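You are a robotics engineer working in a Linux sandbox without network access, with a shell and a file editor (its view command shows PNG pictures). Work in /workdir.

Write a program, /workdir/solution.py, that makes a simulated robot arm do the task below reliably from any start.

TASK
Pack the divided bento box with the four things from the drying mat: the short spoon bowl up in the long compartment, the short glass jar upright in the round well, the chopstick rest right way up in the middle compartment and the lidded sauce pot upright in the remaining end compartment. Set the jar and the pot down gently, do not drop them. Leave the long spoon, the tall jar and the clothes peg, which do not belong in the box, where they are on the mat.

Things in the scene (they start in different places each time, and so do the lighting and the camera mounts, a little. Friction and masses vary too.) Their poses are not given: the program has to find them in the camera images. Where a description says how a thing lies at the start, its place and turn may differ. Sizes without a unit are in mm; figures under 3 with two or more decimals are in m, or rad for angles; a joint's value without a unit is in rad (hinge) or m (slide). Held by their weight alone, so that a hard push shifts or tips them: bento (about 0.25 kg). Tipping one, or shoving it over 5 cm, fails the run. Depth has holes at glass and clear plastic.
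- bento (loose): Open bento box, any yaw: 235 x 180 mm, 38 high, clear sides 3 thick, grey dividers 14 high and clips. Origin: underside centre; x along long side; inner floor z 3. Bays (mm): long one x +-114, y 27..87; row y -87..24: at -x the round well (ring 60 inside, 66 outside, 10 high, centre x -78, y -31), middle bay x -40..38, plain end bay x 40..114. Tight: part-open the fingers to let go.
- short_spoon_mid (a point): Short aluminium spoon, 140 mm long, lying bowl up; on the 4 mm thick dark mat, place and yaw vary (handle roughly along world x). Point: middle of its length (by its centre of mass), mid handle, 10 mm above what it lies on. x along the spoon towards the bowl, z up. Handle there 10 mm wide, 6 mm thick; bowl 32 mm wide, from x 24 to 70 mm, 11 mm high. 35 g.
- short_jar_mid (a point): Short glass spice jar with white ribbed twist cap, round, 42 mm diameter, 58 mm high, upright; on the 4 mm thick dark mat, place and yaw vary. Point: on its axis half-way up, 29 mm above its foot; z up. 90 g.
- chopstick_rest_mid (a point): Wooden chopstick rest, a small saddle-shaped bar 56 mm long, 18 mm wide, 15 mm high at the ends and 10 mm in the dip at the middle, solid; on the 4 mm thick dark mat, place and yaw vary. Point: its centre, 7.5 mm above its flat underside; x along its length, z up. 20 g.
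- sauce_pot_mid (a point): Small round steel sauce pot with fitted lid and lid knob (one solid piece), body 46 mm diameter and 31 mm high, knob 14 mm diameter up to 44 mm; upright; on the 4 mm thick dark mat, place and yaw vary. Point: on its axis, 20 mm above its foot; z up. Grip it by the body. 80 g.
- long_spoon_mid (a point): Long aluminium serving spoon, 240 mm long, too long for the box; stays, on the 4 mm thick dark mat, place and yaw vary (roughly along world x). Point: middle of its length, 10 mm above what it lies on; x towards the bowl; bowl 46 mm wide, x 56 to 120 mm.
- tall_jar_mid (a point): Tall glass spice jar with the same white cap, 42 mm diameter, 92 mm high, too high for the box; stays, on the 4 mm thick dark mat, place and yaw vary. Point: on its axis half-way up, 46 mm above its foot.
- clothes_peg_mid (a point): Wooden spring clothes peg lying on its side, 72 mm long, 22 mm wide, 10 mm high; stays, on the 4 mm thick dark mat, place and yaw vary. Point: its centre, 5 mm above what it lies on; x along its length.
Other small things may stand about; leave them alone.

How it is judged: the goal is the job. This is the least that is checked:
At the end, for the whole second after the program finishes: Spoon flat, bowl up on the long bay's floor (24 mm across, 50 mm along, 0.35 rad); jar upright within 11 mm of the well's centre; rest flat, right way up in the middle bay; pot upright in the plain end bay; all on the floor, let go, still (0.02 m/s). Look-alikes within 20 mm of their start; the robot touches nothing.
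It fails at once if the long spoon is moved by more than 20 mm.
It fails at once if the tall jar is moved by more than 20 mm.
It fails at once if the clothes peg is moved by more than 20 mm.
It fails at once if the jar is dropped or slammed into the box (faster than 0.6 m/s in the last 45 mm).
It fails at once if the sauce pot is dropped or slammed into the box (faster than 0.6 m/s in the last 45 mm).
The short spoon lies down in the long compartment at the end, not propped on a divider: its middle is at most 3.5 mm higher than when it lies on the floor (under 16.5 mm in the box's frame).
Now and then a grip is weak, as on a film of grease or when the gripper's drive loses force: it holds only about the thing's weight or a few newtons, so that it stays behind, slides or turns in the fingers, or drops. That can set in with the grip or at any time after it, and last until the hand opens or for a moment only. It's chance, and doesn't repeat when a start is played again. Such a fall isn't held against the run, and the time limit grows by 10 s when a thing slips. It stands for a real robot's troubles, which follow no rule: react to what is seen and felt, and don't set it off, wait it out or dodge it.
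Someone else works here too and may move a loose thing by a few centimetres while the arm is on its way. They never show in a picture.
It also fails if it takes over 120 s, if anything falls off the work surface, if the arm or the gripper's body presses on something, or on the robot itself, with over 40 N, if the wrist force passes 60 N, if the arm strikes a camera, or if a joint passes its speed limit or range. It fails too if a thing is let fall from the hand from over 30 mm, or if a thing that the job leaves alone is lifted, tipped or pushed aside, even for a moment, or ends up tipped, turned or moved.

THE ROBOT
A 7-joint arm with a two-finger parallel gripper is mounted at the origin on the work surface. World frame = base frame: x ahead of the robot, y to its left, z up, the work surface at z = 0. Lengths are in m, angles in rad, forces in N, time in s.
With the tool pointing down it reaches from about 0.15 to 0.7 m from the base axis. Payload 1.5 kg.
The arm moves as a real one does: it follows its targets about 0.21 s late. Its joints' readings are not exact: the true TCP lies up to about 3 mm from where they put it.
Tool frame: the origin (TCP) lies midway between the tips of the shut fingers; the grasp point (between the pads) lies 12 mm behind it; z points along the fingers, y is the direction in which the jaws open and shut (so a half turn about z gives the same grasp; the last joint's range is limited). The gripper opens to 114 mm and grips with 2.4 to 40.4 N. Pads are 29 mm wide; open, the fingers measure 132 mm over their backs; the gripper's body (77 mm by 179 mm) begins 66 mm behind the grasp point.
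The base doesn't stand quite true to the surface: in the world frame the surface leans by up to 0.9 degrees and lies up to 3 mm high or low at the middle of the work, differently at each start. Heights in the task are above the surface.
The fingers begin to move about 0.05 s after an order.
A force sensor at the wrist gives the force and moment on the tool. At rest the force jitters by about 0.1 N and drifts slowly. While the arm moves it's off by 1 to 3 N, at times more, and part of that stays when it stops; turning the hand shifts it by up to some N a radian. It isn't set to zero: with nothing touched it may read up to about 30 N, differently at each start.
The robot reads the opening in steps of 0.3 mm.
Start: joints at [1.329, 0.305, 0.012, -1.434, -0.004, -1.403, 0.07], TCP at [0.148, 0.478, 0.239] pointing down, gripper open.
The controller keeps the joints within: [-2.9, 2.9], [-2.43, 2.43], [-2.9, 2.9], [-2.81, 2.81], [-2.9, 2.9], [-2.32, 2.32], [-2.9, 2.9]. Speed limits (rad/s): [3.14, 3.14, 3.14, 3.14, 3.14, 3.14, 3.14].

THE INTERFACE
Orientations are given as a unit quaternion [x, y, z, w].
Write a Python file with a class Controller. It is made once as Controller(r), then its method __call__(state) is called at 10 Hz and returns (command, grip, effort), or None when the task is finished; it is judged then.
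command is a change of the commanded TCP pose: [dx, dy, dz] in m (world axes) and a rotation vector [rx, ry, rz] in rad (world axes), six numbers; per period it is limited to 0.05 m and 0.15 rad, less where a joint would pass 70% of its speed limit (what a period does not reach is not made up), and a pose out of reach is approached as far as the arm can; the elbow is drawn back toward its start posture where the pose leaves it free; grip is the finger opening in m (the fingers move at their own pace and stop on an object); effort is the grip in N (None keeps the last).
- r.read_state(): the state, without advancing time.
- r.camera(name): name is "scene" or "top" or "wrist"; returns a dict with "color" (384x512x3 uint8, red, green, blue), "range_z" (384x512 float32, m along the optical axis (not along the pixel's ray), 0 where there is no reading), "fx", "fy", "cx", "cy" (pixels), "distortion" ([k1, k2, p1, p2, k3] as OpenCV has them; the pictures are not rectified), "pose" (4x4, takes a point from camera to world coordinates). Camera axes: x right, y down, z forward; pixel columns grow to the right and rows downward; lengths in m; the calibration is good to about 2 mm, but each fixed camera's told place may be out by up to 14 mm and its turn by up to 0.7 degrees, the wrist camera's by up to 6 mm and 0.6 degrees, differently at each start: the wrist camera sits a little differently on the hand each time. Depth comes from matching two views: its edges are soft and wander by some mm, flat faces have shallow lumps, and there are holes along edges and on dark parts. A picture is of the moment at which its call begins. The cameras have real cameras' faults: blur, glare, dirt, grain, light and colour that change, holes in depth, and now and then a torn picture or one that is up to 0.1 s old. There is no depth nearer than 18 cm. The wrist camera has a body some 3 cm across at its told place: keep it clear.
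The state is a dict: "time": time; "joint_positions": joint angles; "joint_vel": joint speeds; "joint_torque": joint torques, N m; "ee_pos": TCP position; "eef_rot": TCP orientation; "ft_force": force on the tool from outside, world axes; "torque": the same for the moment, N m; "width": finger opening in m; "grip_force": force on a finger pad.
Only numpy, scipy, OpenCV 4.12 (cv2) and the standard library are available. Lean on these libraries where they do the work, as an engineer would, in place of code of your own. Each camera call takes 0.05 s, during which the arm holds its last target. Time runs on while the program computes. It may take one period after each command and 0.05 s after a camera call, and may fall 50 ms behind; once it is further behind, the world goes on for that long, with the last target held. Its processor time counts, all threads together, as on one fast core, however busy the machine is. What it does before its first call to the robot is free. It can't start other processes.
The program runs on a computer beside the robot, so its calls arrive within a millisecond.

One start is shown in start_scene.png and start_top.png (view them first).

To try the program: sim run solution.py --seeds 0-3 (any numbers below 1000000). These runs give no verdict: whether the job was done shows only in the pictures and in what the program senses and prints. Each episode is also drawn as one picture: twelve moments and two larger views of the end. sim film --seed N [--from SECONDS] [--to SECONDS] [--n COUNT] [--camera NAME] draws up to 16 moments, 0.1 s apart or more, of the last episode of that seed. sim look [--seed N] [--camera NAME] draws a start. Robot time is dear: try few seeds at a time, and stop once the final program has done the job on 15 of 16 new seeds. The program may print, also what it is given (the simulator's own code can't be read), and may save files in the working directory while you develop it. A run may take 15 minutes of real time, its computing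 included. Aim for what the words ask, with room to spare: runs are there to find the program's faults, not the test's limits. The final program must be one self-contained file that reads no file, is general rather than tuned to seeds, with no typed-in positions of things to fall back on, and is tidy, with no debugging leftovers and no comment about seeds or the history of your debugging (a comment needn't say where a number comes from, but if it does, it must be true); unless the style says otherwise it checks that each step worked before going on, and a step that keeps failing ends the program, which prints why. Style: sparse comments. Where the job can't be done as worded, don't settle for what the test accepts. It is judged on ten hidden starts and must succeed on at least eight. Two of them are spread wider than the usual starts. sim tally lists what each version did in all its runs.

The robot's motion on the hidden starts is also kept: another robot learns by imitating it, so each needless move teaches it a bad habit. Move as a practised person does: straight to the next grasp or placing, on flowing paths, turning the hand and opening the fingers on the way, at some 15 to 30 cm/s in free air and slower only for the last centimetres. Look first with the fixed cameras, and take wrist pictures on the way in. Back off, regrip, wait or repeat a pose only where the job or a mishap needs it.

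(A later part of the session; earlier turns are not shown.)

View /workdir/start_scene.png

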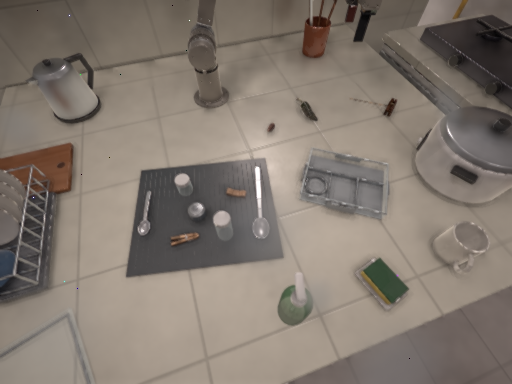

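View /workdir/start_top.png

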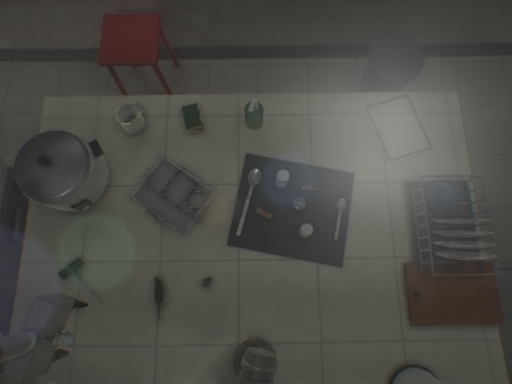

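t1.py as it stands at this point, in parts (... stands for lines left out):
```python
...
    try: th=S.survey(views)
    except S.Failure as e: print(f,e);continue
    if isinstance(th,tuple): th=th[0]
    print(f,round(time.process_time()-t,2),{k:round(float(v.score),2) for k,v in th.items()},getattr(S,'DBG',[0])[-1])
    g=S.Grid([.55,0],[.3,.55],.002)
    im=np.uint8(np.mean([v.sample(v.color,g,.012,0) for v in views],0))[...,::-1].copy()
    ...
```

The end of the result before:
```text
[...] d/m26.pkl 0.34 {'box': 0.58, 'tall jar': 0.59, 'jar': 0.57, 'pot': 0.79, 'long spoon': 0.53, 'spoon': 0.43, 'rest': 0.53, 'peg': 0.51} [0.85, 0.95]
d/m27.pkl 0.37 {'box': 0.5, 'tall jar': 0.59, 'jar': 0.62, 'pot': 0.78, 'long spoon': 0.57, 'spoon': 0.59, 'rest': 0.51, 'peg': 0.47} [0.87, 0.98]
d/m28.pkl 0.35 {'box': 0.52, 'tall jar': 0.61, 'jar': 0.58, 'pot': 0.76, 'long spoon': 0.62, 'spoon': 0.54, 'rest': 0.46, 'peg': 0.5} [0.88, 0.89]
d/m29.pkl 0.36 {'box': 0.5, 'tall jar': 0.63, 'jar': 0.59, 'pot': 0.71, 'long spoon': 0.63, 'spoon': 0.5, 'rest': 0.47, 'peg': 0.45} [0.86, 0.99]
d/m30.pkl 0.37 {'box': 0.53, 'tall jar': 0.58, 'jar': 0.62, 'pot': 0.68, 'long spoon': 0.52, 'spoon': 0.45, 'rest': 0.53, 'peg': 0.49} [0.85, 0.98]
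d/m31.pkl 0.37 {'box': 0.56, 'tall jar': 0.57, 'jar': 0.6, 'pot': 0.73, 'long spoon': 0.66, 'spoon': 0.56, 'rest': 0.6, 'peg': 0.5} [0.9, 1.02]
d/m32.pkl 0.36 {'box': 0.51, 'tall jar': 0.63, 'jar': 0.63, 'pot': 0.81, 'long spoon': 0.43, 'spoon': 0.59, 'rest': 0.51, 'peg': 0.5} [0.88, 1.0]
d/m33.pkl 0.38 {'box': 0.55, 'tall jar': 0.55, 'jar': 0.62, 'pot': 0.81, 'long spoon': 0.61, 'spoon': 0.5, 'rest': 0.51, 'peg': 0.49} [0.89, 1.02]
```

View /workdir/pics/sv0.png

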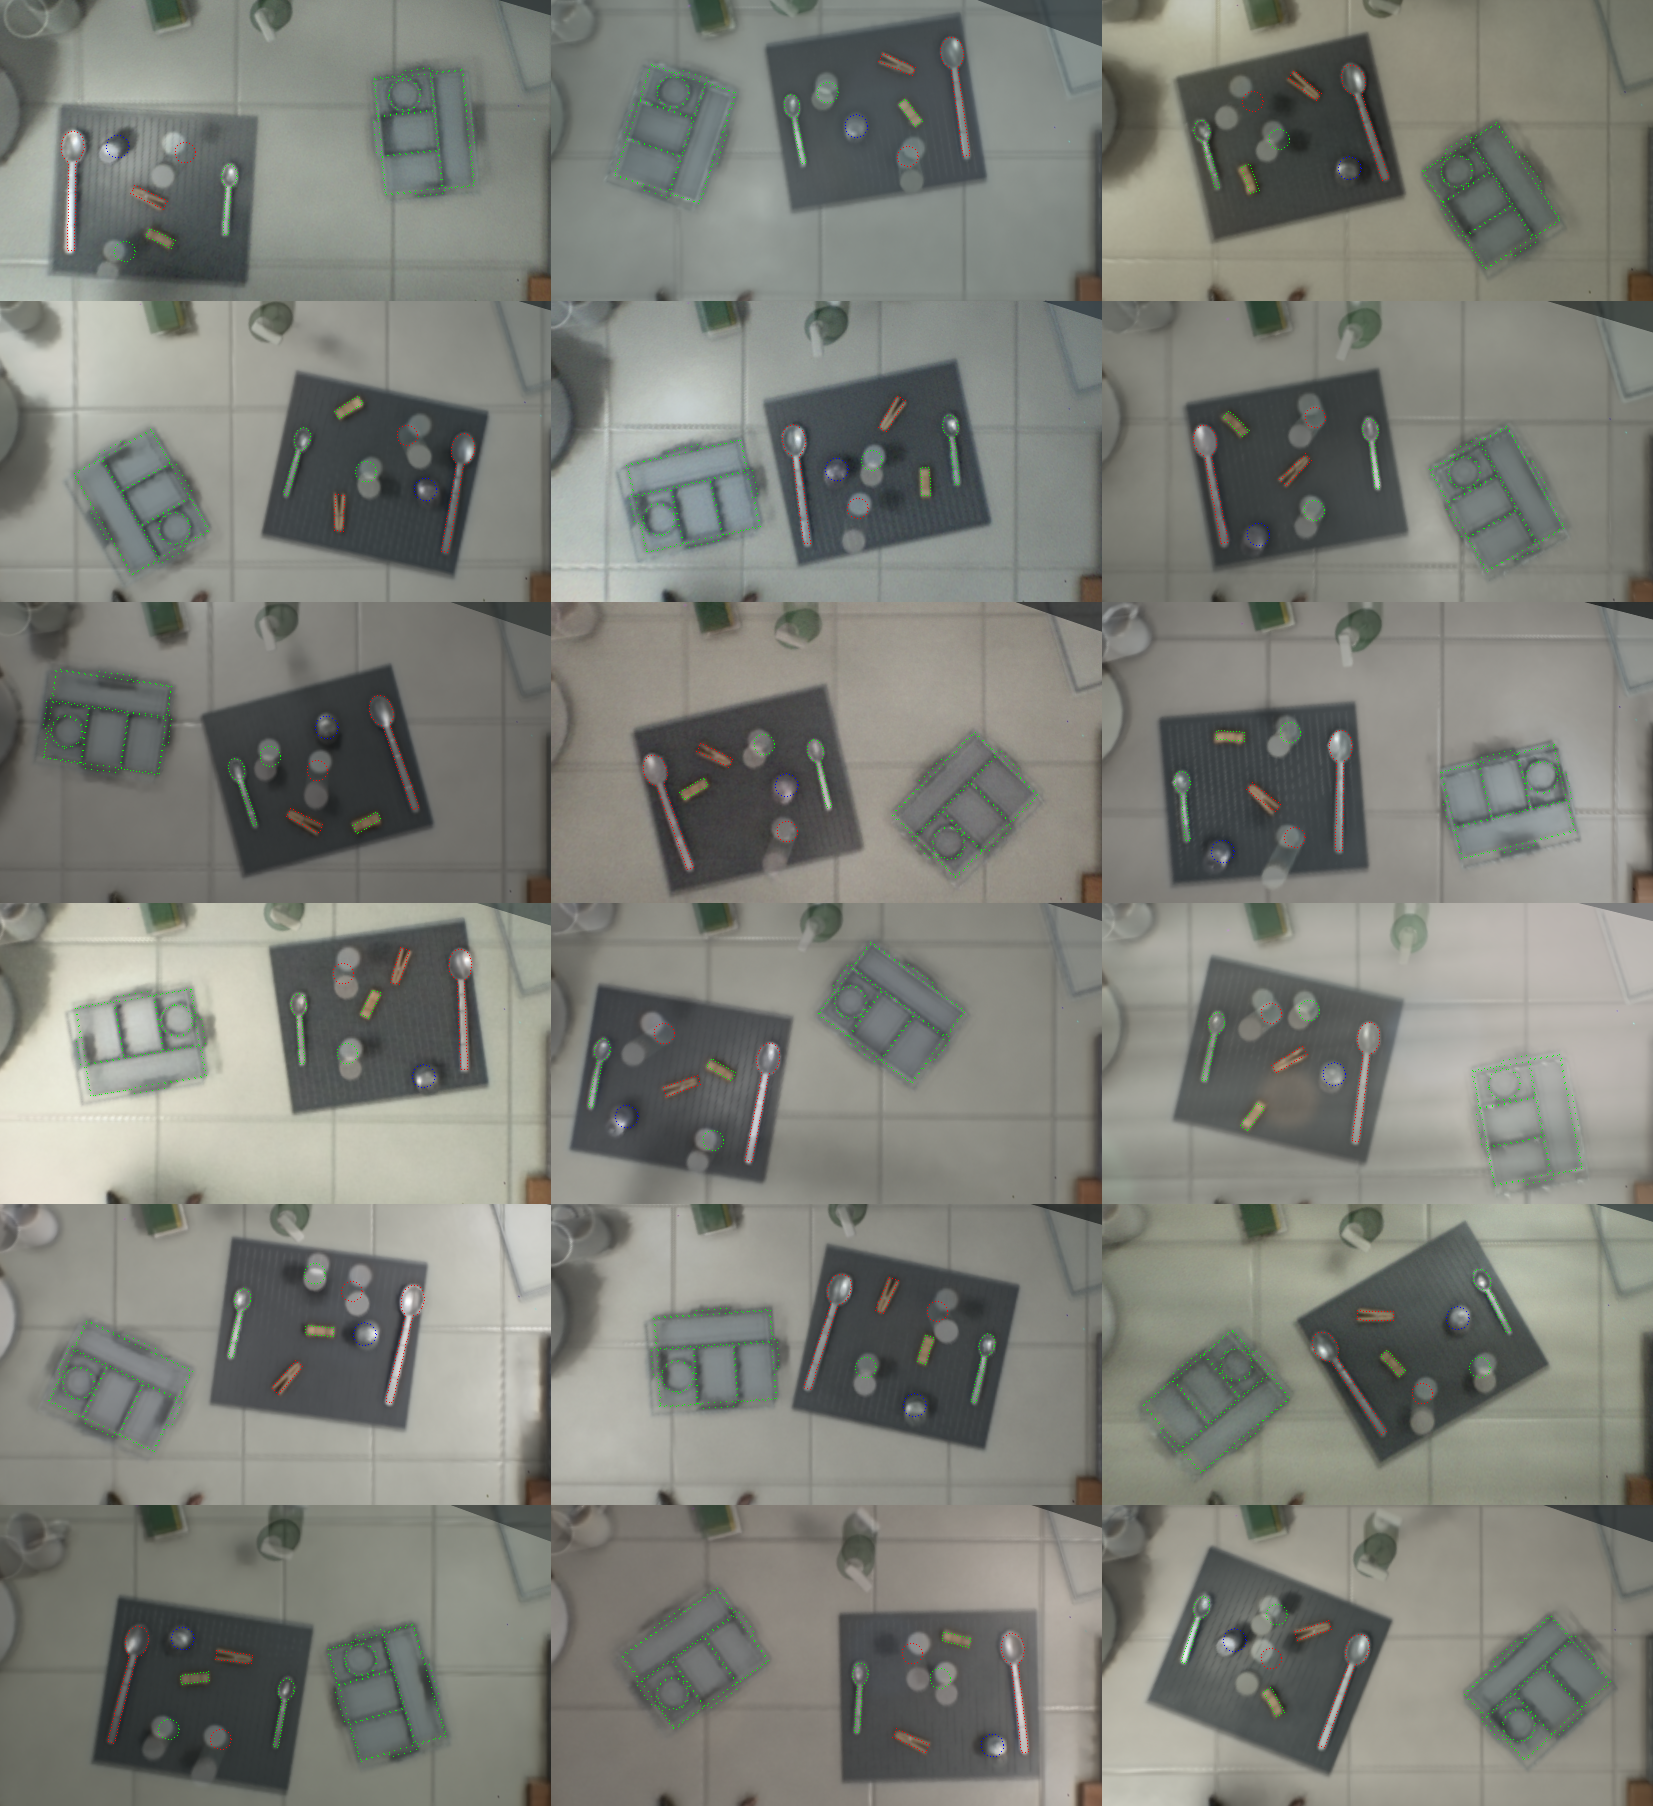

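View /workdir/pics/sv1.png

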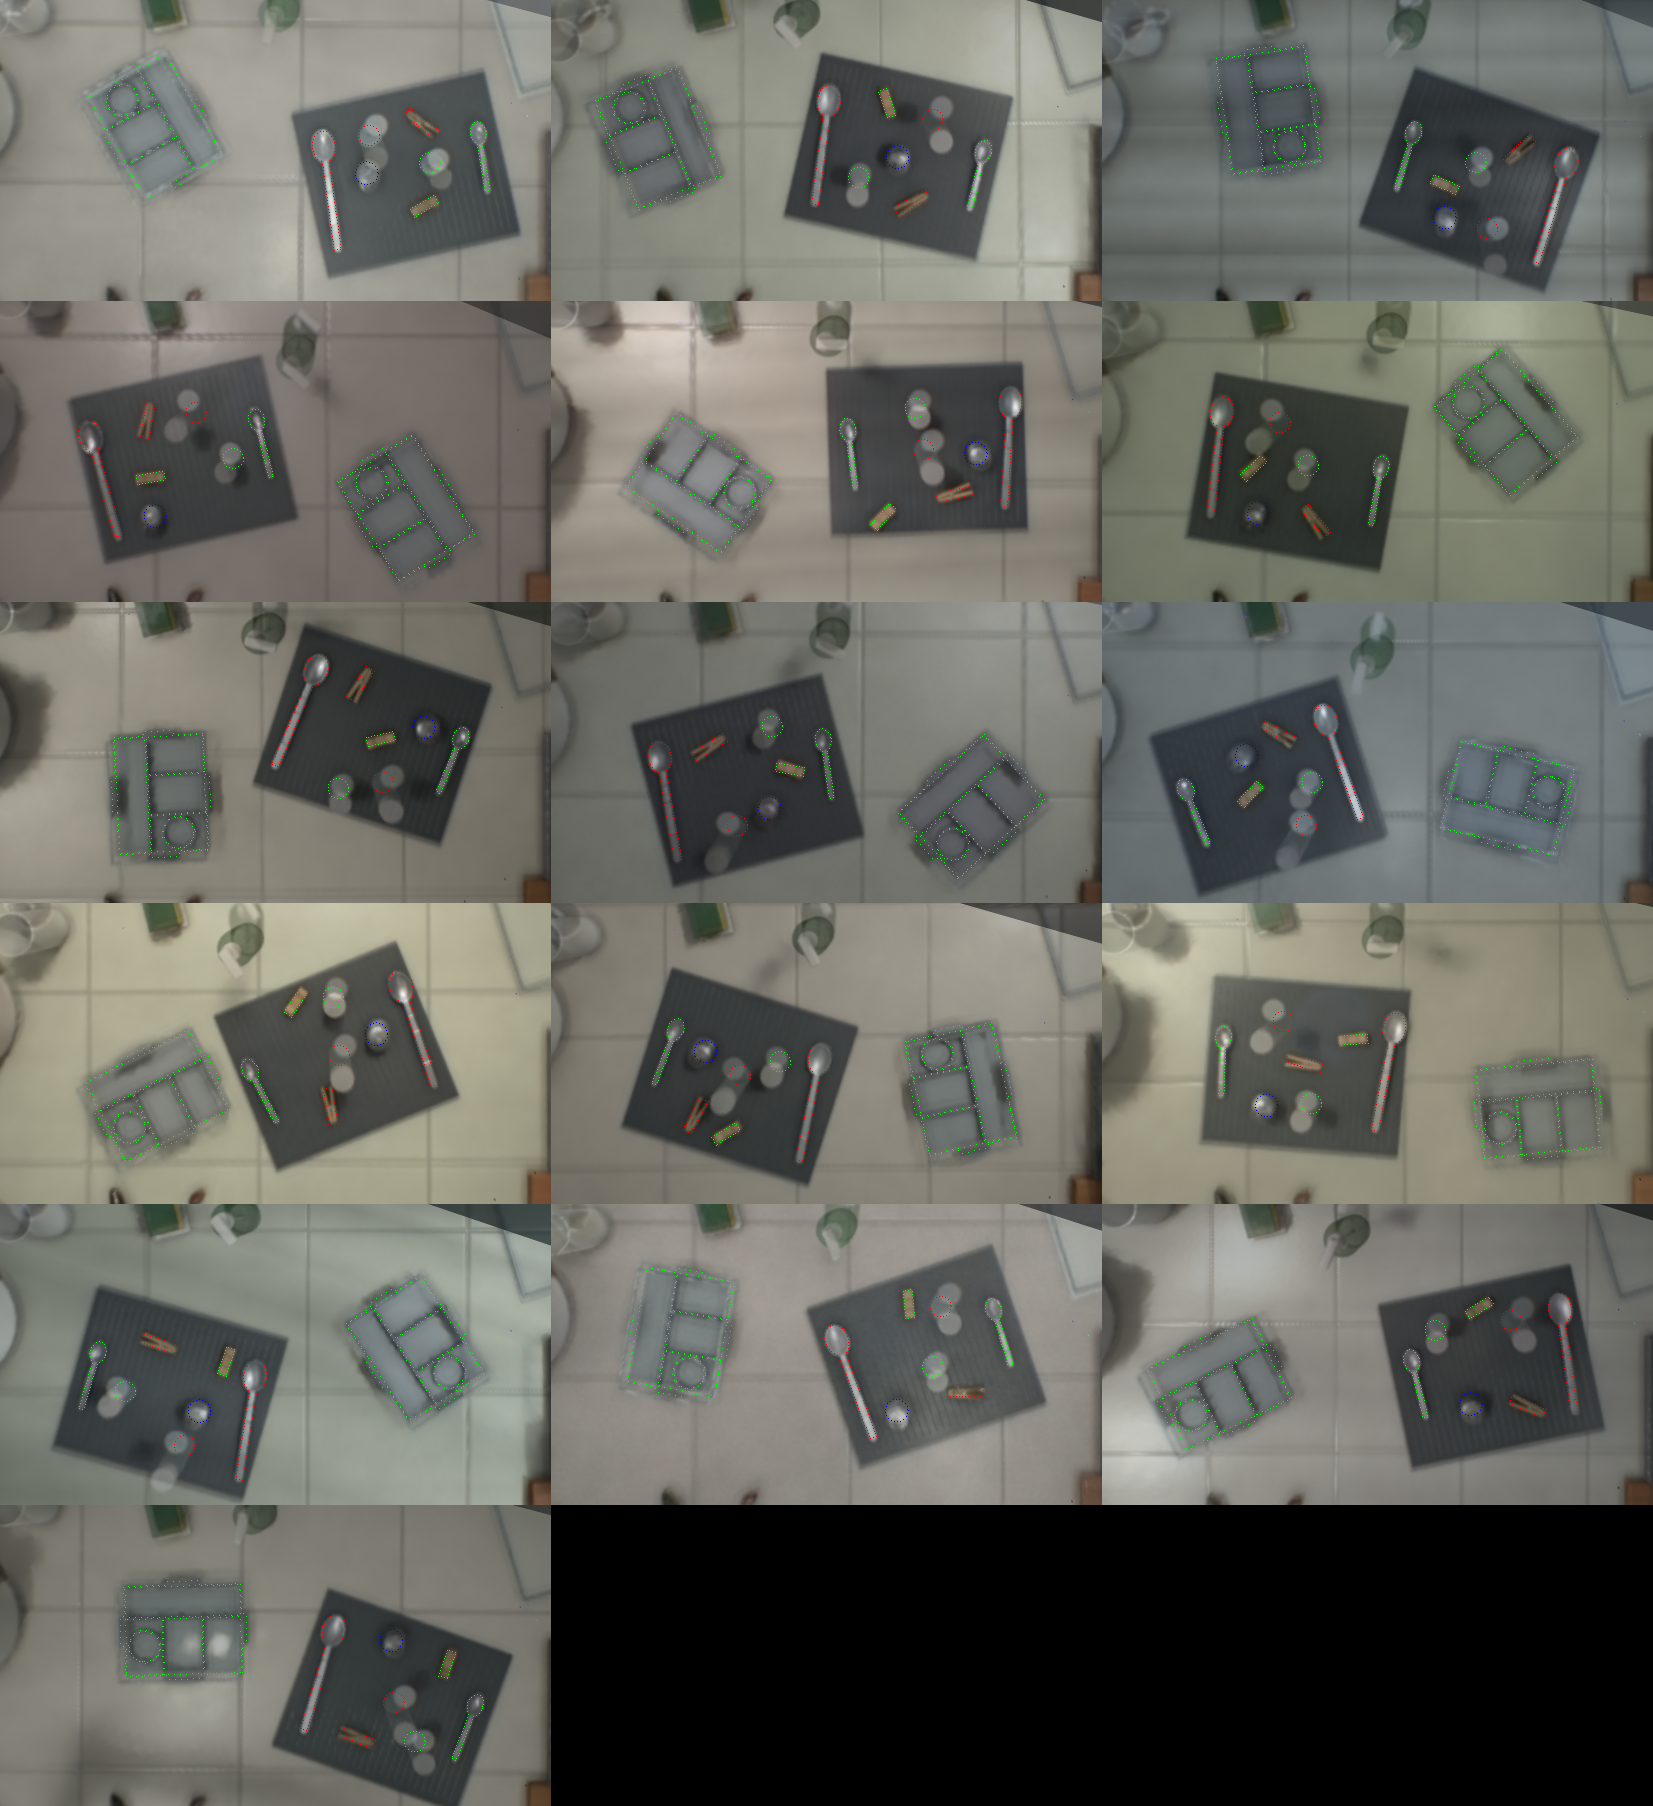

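```bash
cd /workdir; python3 - <<'E'
s=open('p1.py').read()
a=s.index('def survey(views):')
s=s[:a]+'''def mat_mask(views, area):
    """A grid around the mat and the cells of it that the mat covers."""
    wide = Grid(*area, 4 * MM)
    grey = cv2.medianBlur(np.mean([log_color(view, wide, MAT)[..., 1] for view in views], 0), 5)
    dark = top_hat(top_hat(grey, 15) - grey, 121)
    _, peak, _, at = cv2.minMaxLoc(cv2.blur(dark, (61, 61)))
    labels = cv2.connectedComponents(cv2.morphologyEx(np.uint8(dark > 0.4 * peak), cv2.MORPH_OPEN, np.ones((19, 19))))[1]
    hull = cv2.convexHull(cv2.findNonZero(np.uint8(labels == labels[at[::-1]])))[:, 0] * wide.cell + wide.corner
    grid = Grid((hull.min(0) + hull.max(0)) / 2, np.ptp(hull, axis=0) / 2 + 0.13, 3 * MM)
    return grid, cv2.fillConvexPoly(np.zeros(grid.size[::-1], np.float32), grid.cells(hull), 1)


def material_maps(views, grid, free):
    """How much each free cell looks like metal, and like wood."""
    bright, wood = [], []
    for view in views:
        color = cv2.GaussianBlur(log_color(view, grid, MAT + 10 * MM), (0, 0), 0.6)
        low = np.nan_to_num(view.sample(view.height, grid, MAT + 10 * MM), nan=1) < 26 * MM
        clear = cv2.erode(np.float32(cv2.medianBlur(np.uint8(low), 3)), np.ones((3, 3))) * free
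        for maps, feature, rank in ((bright, color[..., 1], 97), (wood, color[..., 0] - color[..., 2], 99.3)):
            feature = top_hat(feature, 17) * clear
            usual, strong = np.percentile(feature[free > 0], [50, rank])
            maps.append(np.clip((feature - usual) / (strong - usual + 1e-6), 0, 1))
    wood = np.float32(np.mean(wood, 0))
    return np.mean(bright, 0) * (1 - wood), wood


def clutter(views, things):
    """Points on whatever else stands on the work surface in front of the robot."""
    points = np.vstack([np.c_[v.points[v.depth > 0][:, :2], v.height[v.depth > 0]] for v in views])
    x, y, z = points.T
    points = points[(z > 15 * MM) & (z < 0.3) & (x > 0.17 + np.minimum(z, 0.13)) & (np.hypot(x, y) < REACH + 0.12)]
    for thing in things.values():
        radius = 0.17 if thing.name == "box" else SHAPES[thing.name].pattern.radius + 0.03
        points = points[np.linalg.norm(points[:, :2] - thing.xy, axis=1) > radius]
    voxels, counts = np.unique(np.int32((points / 0.015).round()), axis=0, return_counts=True)
    return voxels[counts >= 4] * 0.015


def survey(views):
    """Find the box and the things on the mat in the fixed cameras' views."""
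    area = np.array([[0.55, 0.0], [0.30, 0.55]])
    if not all([view.level(area[0], 0.45, 2 * MM) for view in views]):
        raise Failure("the fixed cameras do not show the work surface")
    align(views, Grid(*area, 3 * MM))
    for view in views:
        view.level(area[0], 0.45, 2 * MM)
    grid, free = mat_mask(views, area)
    things = {}

    def add(name, xy, yaw, score):
        if score < 0.15:
            raise Failure(f"the fixed cameras do not show the {name}")
        things[name] = Thing(name, xy, yaw, 0.0 if name == "box" else MAT)

    def blank(thing, margin):
        outline = cv2.convexHull(grid.cells(thing.world(SHAPES[thing.name].points)[:, :2]))
        cv2.fillConvexPoly(free, outline, 0)
        cv2.polylines(free, [outline], True, 0, int(2 * margin / grid.cell))

    add("box", *survey_box(views, area))
    for name in ("tall jar", "jar", "pot"):
        shape = SHAPES[name]
        low, high = shape.band + MAT + np.array([-5, 3]) * MM
        raised = np.mean([view.band(grid, shape.face + MAT, low, high) for view in views], 0) + 0.5
        add(name, *match(grid, [(shape.pattern, raised * cv2.dilate(free, np.ones((5, 5))))], [0.0]))
        blank(things[name], 6 * MM)

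    metal, wood = material_maps(views, grid, free)
    for name in ("long spoon", "spoon"):
        yaws = np.r_[fan(0, 0.9, 0.06), fan(np.pi, 0.9, 0.06)]
        add(name, *match(grid, [(SHAPES[name].pattern, metal * free)], yaws))
        blank(things[name], 12 * MM)

    # Of the two wooden pieces the rest is the shorter and the higher.
    pieces = []
    for _ in range(2):
        xy = match(grid, [(SHAPES["rest"].pattern, wood * free)], fan(0, np.pi / 2, 0.26))[0]
        patch = Grid(xy, 0.06, grid.cell)
        local = cv2.getRectSubPix(wood * free, patch.size, tuple((xy - grid.corner) / grid.cell))
        rest, peg = (match(patch, [(SHAPES[name].pattern, local)], fan(0, 1.7, 0.1)) for name in ("rest", "peg"))
        rise = np.mean([np.subtract(*heights(view, SHAPES["rest"], *rest[:2], MAT)[:2]) for view in views])
        pieces.append((rest[2] / peg[2] + 40 * np.nan_to_num(rise, nan=7 * MM), rest, peg))
        blank(Thing("peg", *peg[:2], 0), 8 * MM)
    pieces.sort(key=lambda piece: piece[0])
    add("peg", *pieces[0][2])
    add("rest", *pieces[1][1])
    DBG.append([round(float(p[0]), 2) for p in pieces])
    return things
DBG=[]


'''
s=s.replace('''    def xy(self):
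        return np.dstack(np.meshgrid(*map(np.arange, self.size))) * self.cell + self.corner
''','''    def cells(self, xy):
        return np.int32(((xy - self.corner) / self.cell).round())
''')
s=s.replace("    score: float = 0.0\n","")
s=s.replace('''# ---------------------------------------------------------------- first map''','''def heights(view, shape, xy, yaw, base):
    """Median heights of a thing's telltale part and of the surface around it, and the share of it in view."""
    grid = Grid(xy, shape.pattern.radius + 12 * MM, 1.5 * MM)
    face, around = (view.sample(view.height, grid, base + z) for z in (shape.face, 0))

    def at(image, points):
        cols, rows = grid.cells(turned(points, yaw) + xy).T
        return image[rows, cols]

    def median(values):
        values = values[np.isfinite(values)]
        return np.median(values) if len(values) > 5 else np.nan

    around = at(around, shape.surround)
    seen = np.isfinite(at(face, shape.inside)).mean()
    return median(at(face, shape.telltale)), median(around[abs(around - base) < 7 * MM]), seen


# ---------------------------------------------------------------- first map''')
a=s.index('class Shape:');b=s.index('RING = ')
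s=s[:a]+'''def spots(mask):
    return np.c_[SHEET_X[::2, ::2][mask[::2, ::2]], SHEET_Y[::2, ::2][mask[::2, ::2]]] * MM


class Shape:
    """A thing seen from above, given in mm: `band` spans the heights of its upper faces, and the
    part `telltale` has a height within `tell`, which sets it apart from its look-alikes."""

    def __init__(self, outline, band, face, top, period, telltale=None, tell=None, hollow=None):
        inside = outline if hollow is None else outline & ~hollow
        away = cv2.distanceTransform(np.uint8(~outline), cv2.DIST_L2, 5)
        self.pattern = Pattern(inside, ignore=hollow)
        self.band, self.tell = np.array(band) * MM, np.array(tell or band) * MM
        self.face, self.top = face * MM, top * MM
        self.period = period
        self.inside, self.surround = spots(inside), spots((away > 7) & (away < 17))
        self.telltale = self.inside if telltale is None else spots(telltale)
        self.points = columns(outline, top)


REST_ENDS = slab(-26, 26, -5, 5) & ~slab(-19, 19, -5, 5)
SHAPES = {
    "jar": Shape(oval(21, 21), (52, 65), 58, 58, 0),
    "tall jar": Shape(oval(21, 21), (85, 100), 92, 92, 0),
    "pot": Shape(oval(23, 23), (27, 47), 33, 44, 0),
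    "rest": Shape(slab(-28, 28, -9, 9), (6, 21), 12, 15, np.pi, REST_ENDS, (11.5, 17)),
    "peg": Shape(slab(-36, 36, -9, 9), (5, 15), 10, 11, np.pi, REST_ENDS, (0, 11.5)),
    "spoon": Shape(slab(-70, 26, -5, 5) | oval(23, 16, 47), (4.5, 18), 10, 13, 2 * np.pi, hollow=oval(19, 12, 47)),
    "long spoon": Shape(slab(-120, 58, -7, 7) | oval(32, 23, 88), (4.5, 22), 12, 17, 2 * np.pi, hollow=oval(27, 18, 88)),
}

'''+s[b:]
open('p1.py','w').write(s)
E
cat > p2.py <<'E'
# ---------------------------------------------------------------- wrist camera

def mount_error(view, state):
    """The wrist camera's offset from its told place (camera axes), from the outline of the fingertips."""
    points, along, outward = [], [], []
    for side in (-1, 1):
        y, back = side * state["width"] / 2, side * (state["width"] / 2 + 9 * MM)
        for start, end, count, out in (
                ((-0.012, y, 0), (0.011, y, 0), 12, (0, -side, 0)),
                ((-0.0142, y, -0.003), (-0.0142, y, -0.035), 12, (-1, 0, 0)),
                ((0.0155, back - side * 0.0045, 0), (0.0155, back - side * 0.0015, 0), 5, (1, 0, 0)),
                ((0.0155, back, -0.003), (0.0155, back, -0.035), 12, (1, 0, 0))):
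            points += list(np.linspace(start, end, count))
            along += [np.subtract(end, start)] * count
            outward += [out] * count
    hand = Rotation.from_quat(state["eef_rot"])

    def pixels(tool, error=np.zeros(3)):
        seen = (hand.apply(tool) + state["ee_pos"] - view.pose[:3, 3]) @ view.pose[:3, :3] - error
        return cv2.projectPoints(seen, np.zeros(3), np.zeros(3), view.matrix, view.distortion)[0][:, 0]

    points = np.array(points)
    told = pixels(points)
    normal = (pixels(points + 0.01 * np.array(along)) - told)[:, ::-1] * [1, -1]
    normal *= np.sign(((pixels(points + 0.1 * MM * np.array(outward)) - told) * normal).sum(1, keepdims=True))
    normal /= np.linalg.norm(normal, axis=1, keepdims=True)
    grey = cv2.GaussianBlur(np.float32(view.color[..., 1]), (0, 0), 0.7)

    def shade(uv):
        return map_coordinates(grey, [uv[..., 1], uv[..., 0]], order=1, mode="nearest") + 5

    shifts = np.mgrid[-20:21, -20:21].reshape(2, -1).T[:, None]
    contrast = np.log(shade(told + shifts + 2.5 * normal) / shade(told + shifts - 2.5 * normal))
    edge = told + shifts[np.clip(contrast, -0.5, 0.5).mean(1).argmax()]
    for span in (5, 2.5):
        steps = np.arange(-span, span, 0.1)[:, None, None]
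        rise = shade(edge + (steps + 0.7) * normal) - shade(edge + (steps - 0.7) * normal)
        edge = edge + steps[rise.argmax(0), 0] * normal

        # x[3] is how far the bright background blooms into the dark fingers, in pixels.
        def misfit(x):
            return np.r_[((pixels(points, x[:3] * MM) - edge) * normal).sum(1) - x[3], 2 * (x[3] - 1.2)]

        fit = least_squares(misfit, [0, 0, 0, 1.2], loss="cauchy", f_scale=0.5)
        edge = pixels(points, fit.x[:3] * MM)
    good = np.median(abs(fit.fun)) < 0.8 and np.linalg.norm(fit.x[:3]) < 11
    return fit.x[:3] * MM if good else None


def sight(view, name, xy, yaw, reach, turn=np.pi):
    """Look for a thing within `reach` of `xy` and `turn` of `yaw`; (x, y, yaw, base) or None."""
    shape = SHAPES[name]
    grid = Grid(xy, reach + shape.pattern.radius, 3 * MM)
    raised = view.band(grid, shape.face, max(shape.band[0] - 4 * MM, 6 * MM), shape.band[1] + 4 * MM)
    yaws = fan(yaw, min(turn, shape.period / 2), 6 * MM / shape.pattern.radius)
    xy, yaw, score = match(grid, [(shape.pattern, raised)], yaws)
    if score < 0.15:
        return None
    base = heights(view, shape, xy, yaw, 0)[1]
    if np.isnan(base):
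        return None
    grid = Grid(xy, 7 * MM + shape.pattern.radius, 1.2 * MM)
    raised = view.band(grid, base + shape.face, *(base + shape.band))
    xy, yaw, score = match(grid, [(shape.pattern, raised)], fan(yaw, 0.11 if shape.period else 0, 0.035))
    top, base, seen = heights(view, shape, xy, yaw, base)
    LOG('sight', name, xy, yaw, score, seen, top - base, view.ground(xy) + base)
    if seen > 0.45 and score > 0.55 * seen and shape.tell[0] < top - base < shape.tell[1]:
        return np.r_[xy, yaw, view.ground(xy) + base]
    return None


def sight_box(view, xy, yaw, reach, turn):
    """The same for the box, by its dividers, ring and rim."""
    def layers(grid, base):
        return [(BOX_INSIDE, view.band(grid, base + 15 * MM, base + 9.5 * MM, base + 22 * MM) + known(grid, base + 15 * MM)),
                (BOX_RIM, view.band(grid, base + 38 * MM, base + 29 * MM, base + 43 * MM) + known(grid, base + 38 * MM))]

    def known(grid, height):
        return 0.5 * np.isfinite(view.sample(view.height, grid, height))

    def floor():
        grid = Grid(xy, 0.14, 2 * MM)
        cols, rows = grid.cells(turned(BOX_FLOOR, yaw) + xy).T
        h = view.sample(view.height, grid, 0)[rows, cols]
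        h = h[abs(h) < 6 * MM]
        return np.median(h) - FLOOR if len(h) > 150 else np.nan

    grid = Grid(xy, reach + BOX_RIM.radius, 3.5 * MM)
    xy, yaw, _ = match(grid, layers(grid, -1.5 * MM), fan(yaw, turn, 0.045))
    base = floor()
    if np.isnan(base):
        return None
    grid = Grid(xy, 7 * MM + BOX_RIM.radius, 1.6 * MM)
    fine = layers(grid, base)
    xy, yaw, score = match(grid, fine, fan(yaw, 0.037, 0.018))

    # Lines in one direction alone would leave the box free to slide along them.
    cols, rows = grid.cells(turned(BOX_CROSSWISE, yaw) + xy).T
    crosswise = fine[0][1][rows, cols].mean()
    cols, rows = grid.cells(turned(BOX_LENGTHWISE, yaw) + xy).T
    lengthwise = fine[0][1][rows, cols].mean()
    LOG('sight', 'box', xy, yaw, score, crosswise, lengthwise, view.ground(xy) + base)
    if score > 0.12 and min(crosswise, lengthwise) > 0.1:
        return np.r_[xy, yaw, view.ground(xy) + base]
    return None


# ---------------------------------------------------------------- hand and paths

DOWN = Rotation.from_quat([1, 0, 0, 0])
SPEED, CLIMB, TURN_RATE = 0.30, 0.22, 1.15
LAG = 0.277


def attitude(pose):
    return Rotation.from_euler("ZYX", np.asarray(pose)[..., 3:]) * DOWN


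def angles(rotation):
    return (rotation * DOWN.inv()).as_euler("ZYX")


def clearance(poses, opening, points, load=None):
    """Distance from the hand (and its load, a box in tool axes) to the nearest point, for each pose."""
    poses = np.atleast_2d(poses)
    near = np.all((points[:, :2] > poses[:, :2].min(0) - 0.16) & (points[:, :2] < poses[:, :2].max(0) + 0.16), axis=1)
    near &= points[:, 2] > poses[:, 2].min() - 0.09
    if not near.any():
        return np.full(len(poses), 0.05)
    local = np.float32((points[near] - poses[:, None, :3]) @ attitude(poses).as_matrix())
    x, y, z = np.moveaxis(local, -1, 0)
    side, gap = abs(y), opening / 2
    parts = [((0, gap + 0.0045, -0.039), (0.0155, 0.0045, 0.039), side),
             ((0, gap + 0.018, -0.073), (0.021, 0.018, 0.005), side),
             ((0, 0, -0.178), (0.0385, 0.0895, 0.1), y),
             ((0.066, 0.024, -0.17), (0.028, 0.025, 0.025), y)]
    if load is not None:
        parts.append((*load, y))
    nearest = np.inf
    for centre, half, across in parts:
        out = [np.maximum(abs(v - float(c)) - float(h), 0) for v, c, h in zip((x, across, z), centre, half)]
        nearest = np.minimum(nearest, (out[0] ** 2 + out[1] ** 2 + out[2] ** 2).min(1))
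    return np.minimum(np.sqrt(nearest), 0.05)


def feasible(poses):
    """Within reach and within the range of the last joint."""
    wrist = poses[:, :3] - 0.32 * attitude(poses).apply([0, 0, 1]) - [0, 0, 0.2]
    twist = poses[:, 3] - np.arctan2(poses[:, 1], poses[:, 0])
    return (np.linalg.norm(wrist, axis=1) < REACH) & (abs(twist) < 2.55)


class Path:
    """Up, across and down as one flowing move: the height and the rest of the pose each follow a spline."""
    LEVEL = [0, 1, 3, 4, 5]

    def __init__(self, start, rate, goal, cruise, early=1.0, overlap=0.0):
        self.goal = goal
        change = goal - start
        rise = max(1.5 * abs(cruise - start[2]) / CLIMB, 0.5 if abs(rate[2]) > 0.02 else 0.01,
                   np.sqrt(6 * abs(cruise - start[2]) / 1.2))
        distance = np.linalg.norm(change[:2])
        across = max(1.5 * distance / SPEED, 1.5 * np.linalg.norm(change[3:]) / TURN_RATE,
                     np.sqrt(6 * distance / 0.7), 3 * np.linalg.norm(rate[:2]), 0.3)
        self.leave = 0.0 if np.linalg.norm(rate[:2]) > 0.02 else (1 - early) * rise
        self.arrive = self.leave + across
        self.level = CubicHermiteSpline([self.leave, self.arrive], [start[self.LEVEL], goal[self.LEVEL]],
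                                        [rate[self.LEVEL], np.zeros(5)])
        knots = [(0, start[2], rate[2]), (rise, cruise, 0)]
        self.sink = max(self.arrive - overlap, rise + 0.01)
        drop = cruise - goal[2]
        if drop > 0.04:
            fast = self.sink + max(1.3 * (drop - 0.018) / CLIMB, 0.62)
            knots += [(self.sink, cruise, 0), (fast, goal[2] + 0.018, -0.07), (fast + 0.58, goal[2], 0)]
        elif drop > 0:
            knots += [(self.sink, cruise, 0), (self.sink + 0.4 + 15 * drop, goal[2], 0)]
        self.height = CubicHermiteSpline(*zip(*knots))
        self.end = max(knots[-1][0], self.arrive)

    def __call__(self, t, order=0):
        level = self.level(np.clip(t, self.leave, self.arrive), order)
        return np.insert(level, 2, self.height(np.clip(t, 0, self.height.x[-1]), order), axis=-1)


def plan_path(start, rate, goal, lowest, room):
    """The lowest and most rounded path that keeps its distance; `room` gives the clearance of poses."""
    line = np.linspace(start, goal, 24)
    for cruise in np.arange(lowest, 0.33, 0.015):
        line[:, 2] = cruise
        if room(line).min() > 0.025:
            break
    if start[2] > cruise + 0.02 and np.linalg.norm(goal[:2] - start[:2]) > 0.15:
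        return glide(start, rate, goal, cruise, room)

    def keeps_clear(path, times, end):
        poses = path(times)
        strayed = np.linalg.norm(poses[:, :2] - end[:2], axis=1) + 0.05 * abs(poses[:, 3] - end[3])
        found = room(np.vstack([end, poses]))
        return np.all(found[1:] >= np.minimum(0.02, min(found[0], 0.008) - 0.002 + 0.5 * strayed))

    for early in (0.8, 0.65, 0.5, 0.35, 0.2, 0.0):
        path = Path(start, rate, goal, cruise, early)
        if keeps_clear(path, np.linspace(path.leave, path.height.x[1], 10), start):
            break
    for overlap in (0.45, 0.3, 0.15, 0.0):
        path = Path(start, rate, goal, cruise, early, overlap)
        if keeps_clear(path, np.linspace(path.sink, path.arrive, 8), goal):
            break
    return path


def glide(start, rate, goal, cruise, room):
    """From high up: lose height evenly all the way across."""
    path = Path(start, rate, goal, cruise, overlap=0.3)
    times = path.height.x
    if len(times) == 5:
        path.height = CubicHermiteSpline(np.delete(times, 1), np.delete(path.height(times), 1),
                                         [rate[2], -0.03, -0.07, 0])
    return path


class Arm:
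    """Turns wanted hand poses into commands, and takes out the steady error between the two."""

    def __init__(self, state):
        self.pose = np.r_[state["ee_pos"], angles(Rotation.from_quat(state["eef_rot"]))]
        self.wanted, self.rate, self.sent = self.pose.copy(), np.zeros(6), self.pose.copy()
        self.error = np.zeros(6)
        self.history = [(state["time"], self.sent)]
        self.opening, self.effort = state["width"], GRIP
        self.state, self.forces = state, []

    def sense(self, state):
        self.state = state
        self.forces = self.forces[-30:] + [state["ft_force"][2]]
        self.pose = np.r_[state["ee_pos"], angles(Rotation.from_quat(state["eef_rot"]))]
        self.pose[3] = self.sent[3] + wrap(self.pose[3] - self.sent[3])

    def adapt(self):
        times, sent = map(np.array, zip(*self.history[-12:]))
        window = self.state["time"] - LAG + np.array([-0.1, 0, 0.1])
        past = np.array([np.interp(window, times, column) for column in sent.T]).T
        speed = np.linalg.norm(past[2, :3] - past[0, :3]) / 0.2 + 0.1 * np.linalg.norm(past[2, 3:] - past[0, 3:]) / 0.2
        self.error += 0.35 / (1 + (speed / 0.08) ** 2) * (self.pose - past.mean(0) - self.error)

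    def command(self, wanted, now):
        self.wanted = wanted
        change = wanted - self.error - self.sent
        change /= max(1, np.linalg.norm(change[:3]) / 0.049, np.linalg.norm(change[3:]) / 0.145)
        turn = (attitude(self.sent + change) * attitude(self.sent).inv()).as_rotvec()
        self.sent = self.sent + change
        self.history.append((now, self.sent))
        return np.r_[change[:3], turn], self.opening, self.effort


# ---------------------------------------------------------------- grasps

GRIP = 15.0
BAYS = {"jar": (-0.078, -0.031), "pot": (0.077, -0.031), "rest": (-0.001, -0.031), "spoon": (0.0, 0.057)}
ROUND = np.radians(np.arange(0, 360, 15))
HEADINGS = {"jar": ROUND, "pot": ROUND, "rest": np.radians([0, 90, 180, 270]), "spoon": np.radians([0, 180])}


@dataclass
class Grasp:
    """A hand pose in a thing's own frame, the thing's width there and how much the grasp is disliked."""
    local: np.ndarray
    width: float
    cost: float

    @property
    def opening(self):
        return self.width + 0.028

    @property
    def release(self):
        return self.width + 0.011


def grasps(name):
    found = []

    def add(headings, height, width, pitches=(0,), rolls=(0,), shifts=(0,), cost=0.0):
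        for heading, pitch, roll, shift in product(headings, np.radians(pitches), np.radians(rolls), shifts):
            corner = 15.5 * abs(np.sin(pitch)) + (width / 2 + 23) * abs(np.sin(roll))
            z = max(height, 3 + corner)
            local = np.array([shift * MM, 0, z * MM, heading, pitch, roll])
            dislike = cost + 3 * abs(pitch) + 12 * abs(roll) + 0.05 * abs(shift - shifts[0])
            found.append(Grasp(local, width * MM, dislike))

    if name == "jar":
        add(ROUND, 29, 42, (0, -15, 15))
    elif name == "pot":
        add(ROUND, 13, 46, (0, -15, 15))
    elif name == "rest":
        add((np.pi, 0), 3, 18, (0, -12, 12, -24, 24))
        add((np.pi / 2, -np.pi / 2), 3, 56, (0, -12, 12), cost=0.7)
    else:
        add((0, np.pi), 3, 10, (0, -12, 12, -24, 24), (0, -9, 9), (0, -20))
    return found


def hand_poses(local, xy, yaw, base):
    """World poses for hand poses given in the frame of a thing."""
    poses = np.array(local, float, ndmin=2)
    c, s = np.cos(yaw), np.sin(yaw)
    x, y = poses[:, 0].copy(), poses[:, 1].copy()
    poses[:, 0], poses[:, 1] = xy[0] + c * x - s * y, xy[1] + s * x + c * y
    poses[:, 2] += base
    poses[:, 3] += yaw
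    return poses


def nearest_turn(poses, yaw):
    """The poses with their yaws on the side of a full turn that the last joint allows."""
    azimuth = np.arctan2(poses[:, 1], poses[:, 0])
    poses[:, 3] = azimuth + wrap(poses[:, 3] - azimuth)
    return poses


def crowding(room):
    """Cost of a tight spot, in the same coin as a radian of turning."""
    return (np.maximum(0.016 - room, 0) / 0.004) ** 2 * 0.35 + 20 * (room < 0.004)


# ---------------------------------------------------------------- the job

class Mishap(Exception):
    """A step went wrong in a way that another try may mend."""


class Controller:
    def __init__(self, r):
        self.r = r
        self.arm = None
        self.things, self.clutter = {}, np.empty((0, 3))
        self.mount = np.zeros(3)
        self.load = None
        self.steps = self.job()

    def __call__(self, state):
        self.arm = self.arm or Arm(state)
        self.arm.sense(state)
        try:
            return next(self.steps, None)
        except Failure as why:
            print(f"Stopped: {why}.")
            return None

    def job(self):
        self.look_around()
        for name in BAYS:
            for attempt in range(4):
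                try:
                    grasp = yield from self.pick(name)
                    yield from self.place(name, grasp)
                    break
                except Mishap as why:
                    print(f"{name}: {why}")
                    yield from self.recover(name)
            else:
                raise Failure(f"the {name} could not be packed")
        yield from self.withdraw()
        print("All four things are packed.")

    # Seeing

    def look_around(self):
        views = [View([self.r.camera(name) for _ in range(3)]) for name in ("top", "scene")]
        self.things = survey(views)
        self.clutter = clutter(views, self.things)
        fits = []
        for _ in range(4):
            state = self.r.read_state()
            fit = mount_error(View([self.r.camera("wrist")]), state)
            fits += [] if fit is None else [fit]
            if len(fits) == 2:
                break
        if fits:
            self.mount = np.mean(fits, 0)
        LOG('mount', fits)

    def wrist_view(self, centre):
        view = View([self.r.camera("wrist")], self.mount)
        return view if view.level(centre, 0.16, 0.9 * MM) else None

    def note(self, thing, found):
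        """Believe a sighting once another agrees with it, as a picture may be late or torn."""
        if found is None:
            return
        period = 2 * np.pi if thing.name == "box" else SHAPES[thing.name].period
        found[2] = thing.yaw + (wrap(found[2] - thing.yaw, period) if period else 0)
        thing.sightings = thing.sightings[-2:] + [found]
        recent = np.array(thing.sightings)
        agree = recent[np.linalg.norm((recent - found) * [1, 1, 0.05, 1], axis=1) < 5 * MM]
        if len(agree) >= 2:
            *xy, thing.yaw, thing.base = np.median(agree, 0)
            thing.xy, thing.fixes = np.array(xy), thing.fixes + 1

    def watch(self, target):
        """Take a wrist picture and bring the target, and what stands near it, up to date."""
        view = self.wrist_view(target.xy)
        if view is None:
            return
        if target.name == "box":
            self.note(target, sight_box(view, target.xy, target.yaw, 0.07, 0.37))
            return
        self.note(target, sight(view, target.name, target.xy, target.yaw, 0.075, 0.8))
        for thing in self.things.values():
            if thing.name not in ("box", target.name) and np.linalg.norm(thing.xy - target.xy) < 0.16:
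                self.note(thing, sight(view, thing.name, thing.xy, thing.yaw, 0.035, 0.2))

    # Planning

    def obstacles(self, without=None):
        points = [self.clutter]
        for thing in self.things.values():
            if thing.name != without:
                points.append(thing.world(BOX_POINTS if thing.name == "box" else SHAPES[thing.name].points))
        return np.vstack(points)

    def bay_poses(self, name, local, headings):
        box = self.things["box"]
        spot = box.xy + turned(BAYS[name], box.yaw)
        local = np.broadcast_to(local, (len(headings), 6))
        return nearest_turn(hand_poses(local, spot, box.yaw + headings, box.base + FLOOR), 0)

    def placings(self, name, grasp, local, yaw, points):
        """Cost of setting the thing down with each heading, for a hand that comes with `yaw`."""
        poses = self.bay_poses(name, local, HEADINGS[name])
        return abs(poses[:, 3] - yaw) + crowding(clearance(poses, grasp.release, points)) + 100 * ~feasible(poses)

    def choose_grasp(self, name):
        thing, points = self.things[name], self.obstacles(name)
        options = grasps(name)
        poses = nearest_turn(hand_poses([g.local for g in options], thing.xy, thing.yaw, thing.base), 0)
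        costs = abs(poses[:, 3] - self.arm.wanted[3]) + [g.cost for g in options] + 100 * ~feasible(poses)
        for opening in {g.opening for g in options}:
            same = np.array([g.opening == opening for g in options])
            costs[same] += crowding(clearance(poses[same], opening, points))
        best, least = None, np.inf
        for i in np.argsort(costs)[:10]:
            if costs[i] < least:
                total = costs[i] + 0.8 * self.placings(name, options[i], options[i].local, poses[i, 3], points).min()
                if total < least:
                    best, least = options[i], total
        LOG('grasp', name, best, least)
        if least > 60:
            raise Failure(f"the {name} or its bay is out of reach")
        return best

    # Moving

    def tick(self, wanted, rate=np.zeros(6), touching=False):
        if not touching:
            self.arm.adapt()
        self.arm.rate = rate
        yield self.arm.command(wanted, self.r.read_state()["time"])

    def follow(self, path):
        """Step along a path; gives the time on it and the pose due."""
        t, last = 0.0, self.arm.state["time"] - 0.1
        while t < path.end:
            now = self.r.read_state()["time"]
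            t, last = t + np.clip(now - last, 0.1, 0.15), now
            yield t
            last = max(last, now)

    def approach(self, target, aim, opening, lowest, hold=None):
        """Go to the pose that `aim` works out from the target's place, watching the target on the way in.

        `aim(True)` may choose afresh how to do it. Returns the goal once the hand is there or has touched something.
        """
        arm = self.arm
        target.sightings, target.fixes = [], 0
        goal = aim(True)
        for _ in range(6):
            points = self.obstacles(target.name if target.name != "box" else hold[0])
            room = lambda poses: clearance(poses, max(opening(), arm.opening), points, self.load)
            path = plan_path(arm.wanted, arm.rate, goal, target.base + lowest, room)
            shift, unloaded, t, last = np.zeros(6), None, 0.0, self.r.read_state()["time"] - 0.1
            LOG('path', goal, path.leave, path.arrive, path.sink, path.end, path.height.c[-1])
            while t < path.end:
                if hold:
                    self.check_hold(hold[1])
                if t > path.leave + 0.4 or t > path.sink:
                    arm.opening = arm.opening if hold else opening()
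                above = arm.pose[2] - target.base
                if t > path.sink:
                    unloaded = np.median(arm.forces[-4:]) if unloaded is None or above > lowest - 0.02 else unloaded
                    if arm.forces[-1] - unloaded > TOUCH:
                        return goal, unloaded
                if np.linalg.norm(arm.pose[:2] - goal[:2]) < 0.13 and above > lowest - 0.055 and t > path.arrive - 1.0:
                    self.watch(target)
                    goal = aim(False)
                off = goal - path.goal - shift
                late = t > path.sink - 0.3
                if np.linalg.norm(off[:2]) + 0.05 * abs(off[3]) > (0.012 if late else 0.03) and target.fixes:
                    goal = aim(True)
                    break
                now = self.r.read_state()["time"]
                dt, last = np.clip(now - last, 0.1, 0.15), now
                if not target.fixes and t + dt > path.sink + 0.3:
                    yield from self.seek(target, path.goal, target.base + lowest, hold)
                    goal = aim(True)
                    break
                t += dt
                shift += off * 0.45
                yield from self.tick(path(t) + shift, path(t, 1))
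            else:
                return goal, unloaded
        raise Mishap(f"the {target.name} does not hold still")

    def move(self, goal, hold=None):
        """A short direct move."""
        path = Path(self.arm.wanted, self.arm.rate, goal, goal[2])
        for t in np.arange(0.1, path.end + 0.1, 0.1):
            if hold:
                self.check_hold(hold[1])
            yield from self.tick(path(t), path(t, 1))

    def seek(self, target, pose, height, hold):
        """The target has not shown up: look from above, then from a little further back."""
        for back, lift in ((0, 0), (0.05, 0.03)):
            goal = np.r_[pose[:2] - turned([back, 0], pose[3]), height + lift, pose[3:]]
            yield from self.move(goal, hold)
            for _ in range(4):
                self.watch(target)
                if target.fixes:
                    return
                yield from self.tick(goal)
        raise Mishap(f"the {target.name} is not where it was")

    def check_hold(self, grasp):
        if self.arm.state["width"] < grasp.width - 0.004:
            raise Mishap("it slipped out of the fingers")

    def pick(self, name):
        arm, thing = self.arm, self.things[name]
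        grasp = None

        def aim(afresh):
            nonlocal grasp
            if afresh:
                grasp = self.choose_grasp(name)
            return nearest_turn(hand_poses(grasp.local, thing.xy, thing.yaw, thing.base), 0)[0]

        goal, unloaded = yield from self.approach(thing, aim, lambda: grasp.opening, SHAPES[name].top * 0.5 + 0.122)
        width = np.inf
        for step in range(20):
            if arm.forces[-1] - unloaded > TOUCH and arm.opening > 0:
                if arm.pose[2] - goal[2] > 0.006:
                    raise Mishap("the fingers met something on the way down")
                goal[2] = arm.pose[2] + 0.0015
            if arm.pose[2] - goal[2] < 0.004 or step > 5:
                arm.opening = 0.0
            still, width = abs(arm.state["width"] - width) < 0.0005, arm.state["width"]
            if still and width < grasp.opening - 0.004:
                break
            yield from self.tick(goal, touching=arm.opening == 0 and width < grasp.width + 0.005)
        LOG('closed', name, width, arm.pose - goal, arm.state['grip_force'], arm.forces[-1] - unloaded)
        if abs(width - grasp.width) > 0.005:
            raise Mishap(f"the fingers shut to {width / MM:.0f} mm, not {grasp.width / MM:.0f} mm")

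        local = grasp.local.copy()
        local[2] = arm.pose[2] - thing.base
        points = np.vstack([thing.world(SHAPES[name].points), [*thing.xy, thing.base]])
        inside = attitude(goal).inv().apply(points - goal[:3])
        self.load = ((inside.max(0) + inside.min(0)) / 2, np.ptp(inside, axis=0) / 2)
        return Grasp(local, width, 0)

    def place(self, name, grasp):
        arm, box = self.arm, self.things["box"]
        heading = None

        def aim(afresh):
            nonlocal heading
            if afresh:
                costs = self.placings(name, grasp, grasp.local, arm.wanted[3], self.obstacles(name))
                heading = HEADINGS[name][[costs.argmin()]]
            return self.bay_poses(name, grasp.local, heading)[0] + [0, 0, 0.001, 0, 0, 0]

        goal, unloaded = yield from self.approach(box, aim, lambda: grasp.width, 0.105 + 0.7 * grasp.local[2], (name, grasp))
        pose = arm.wanted.copy()
        while arm.forces[-1] - unloaded < 2.0 and arm.pose[2] > goal[2] - 0.006:
            self.check_hold(grasp)
            pose[2] = max(pose[2] - 0.001, goal[2] - 0.009)
            yield from self.tick(pose.copy())
        LOG('down', name, arm.pose - goal, arm.forces[-1] - unloaded, arm.state['width'])
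        pose[2] = arm.pose[2]
        arm.opening, self.load = grasp.release, None
        for _ in range(8):
            yield from self.tick(pose, touching=True)
            if arm.state["width"] > grasp.width + 0.004:
                break
        thing = self.things[name]
        thing.xy, thing.yaw, thing.base = box.xy + turned(BAYS[name], box.yaw), box.yaw + heading[0], box.base + FLOOR

    def recover(self, name):
        self.load = None
        self.arm.opening = self.arm.state["width"] + 0.012
        yield from self.move(np.r_[self.arm.wanted[:2], 0.15, self.arm.wanted[3:]])

    def withdraw(self):
        yield from self.move(np.r_[self.arm.wanted[:2], 0.15, self.arm.wanted[3:]])
        for _ in range(3):
            yield from self.tick(self.arm.wanted)


TOUCH = 4.0
E
python3 - <<'E'
s=open('/workdir/p1.py').read()
s=s.replace("    sightings: list = field(default_factory=list)\n","    sightings: list = field(default_factory=list)\n    fixes: int = 0\n")
s=s.replace("BOX_POINTS =","""BOX_FLOOR = spots(slab(-108, 108, -81, 81))[::3]
BOX_CROSSWISE = spots(DIVIDERS & (SHEET_Y < 22) | RING & (abs(SHEET_X + 78) > 22))
BOX_LENGTHWISE = spots(DIVIDERS & (SHEET_Y > 24) | RING & (abs(SHEET_Y + 31) > 22))
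BOX_POINTS =""")
open('/workdir/p1.py','w').write(s)
E
cat > devtail.py <<'E'

import pickle as _pk, time as _tm
_L=[];_C=[None]
def LOG(*a): _L.append((_C[0].r.r.read_state()['time'] if _C[0] else 0,)+a)
class _R:
    def __init__(s,r): s.r=r; s.pics=[]
    def read_state(s): return s.r.read_state()
    def camera(s,n):
        st=s.r.read_state();c=s.r.camera(n);s.pics.append((n,st,c));return c
_Base=Controller
class Controller(_Base):
    def __init__(s,r):
        super().__init__(_R(r));_C[0]=s;s.tr=[];s.f='d/r_%d'%_tm.time_ns();print('FILE',s.f);s.n=0
        s.fh=open(s.f+'.pkl','wb')
    def __call__(s,st):
        t=_tm.process_time()
        try: o=super().__call__(st)
        except Exception:
            import traceback;traceback.print_exc();o=None
        a=s.arm
        _pk.dump((st,a.wanted.copy(),a.pose.copy(),a.error.copy(),a.opening,_tm.process_time()-t,[tuple(repr(x) if isinstance(x,(Grasp,Thing)) else x for x in l) for l in _L],s.r.pics),s.fh);s.fh.flush();_L.clear();s.r.pics=[]
        return o
E
cat > run.sh <<'E'
#!/bin/bash
cd /workdir; if [ -f src.py ]; then cat src.py devtail.py > dev.py; else cat p1.py p2.py devtail.py > dev.py; fi
sim run dev.py --seeds $1 > out.txt; grep -v FILE out.txt
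awk '/^seed [0-9]+:/{s=$2; sub(":","",s)} /FILE/{print "mv",$2 ".pkl","d/run" s ".pkl"}' out.txt | sh
E
chmod +x run.sh
cat > show.py <<'E'
import pickle,sys,numpy as np
np.set_printoptions(precision=4,suppress=True,linewidth=220)
def load(n):
    f=open(f'd/run{n}.pkl','rb');o=[]
    while 1:
        try:o.append(pickle.load(f))
        except Exception:return o
def fm(x):
    if isinstance(x,(float,np.floating)):return '%.4f'%x
    return str(x).replace('\n','')
if __name__=='__main__':
    mode=sys.argv[2] if len(sys.argv)>2 else 'l'
    t0,t1=(float(sys.argv[3]),float(sys.argv[4])) if len(sys.argv)>3 else (0,999)
    for st,w,p,e,op,cpu,L,pics in load(sys.argv[1]):
        if not t0<=st['time']<=t1: continue
        if 't' in mode: print('%.2f'%st['time'],(p[:3]*1000).round(1),p[3:].round(2),'lag',((w-p)[:3]*1000).round(1),'err',(e[:3]*1000).round(1),'w %.1f g %.1f'%(st['width']*1000,st['grip_force']),st['ft_force'].round(1),'cpu %.0f'%(cpu*1000))
        for l in L:
            if 's' in mode or l[1]!='sight': print('   ','%.2f'%l[0],*map(fm,l[1:]))
E
sed -i 's/{k:round(float(v.score),2) for k,v in th.items()},/len(S.clutter(views,th)),/' t1.py; OMP_NUM_THREADS=1 python3 t1.py p1 | cut -c1-60 | paste - -; ./run.sh 0; python3 show.py 0 ts 0 22
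```

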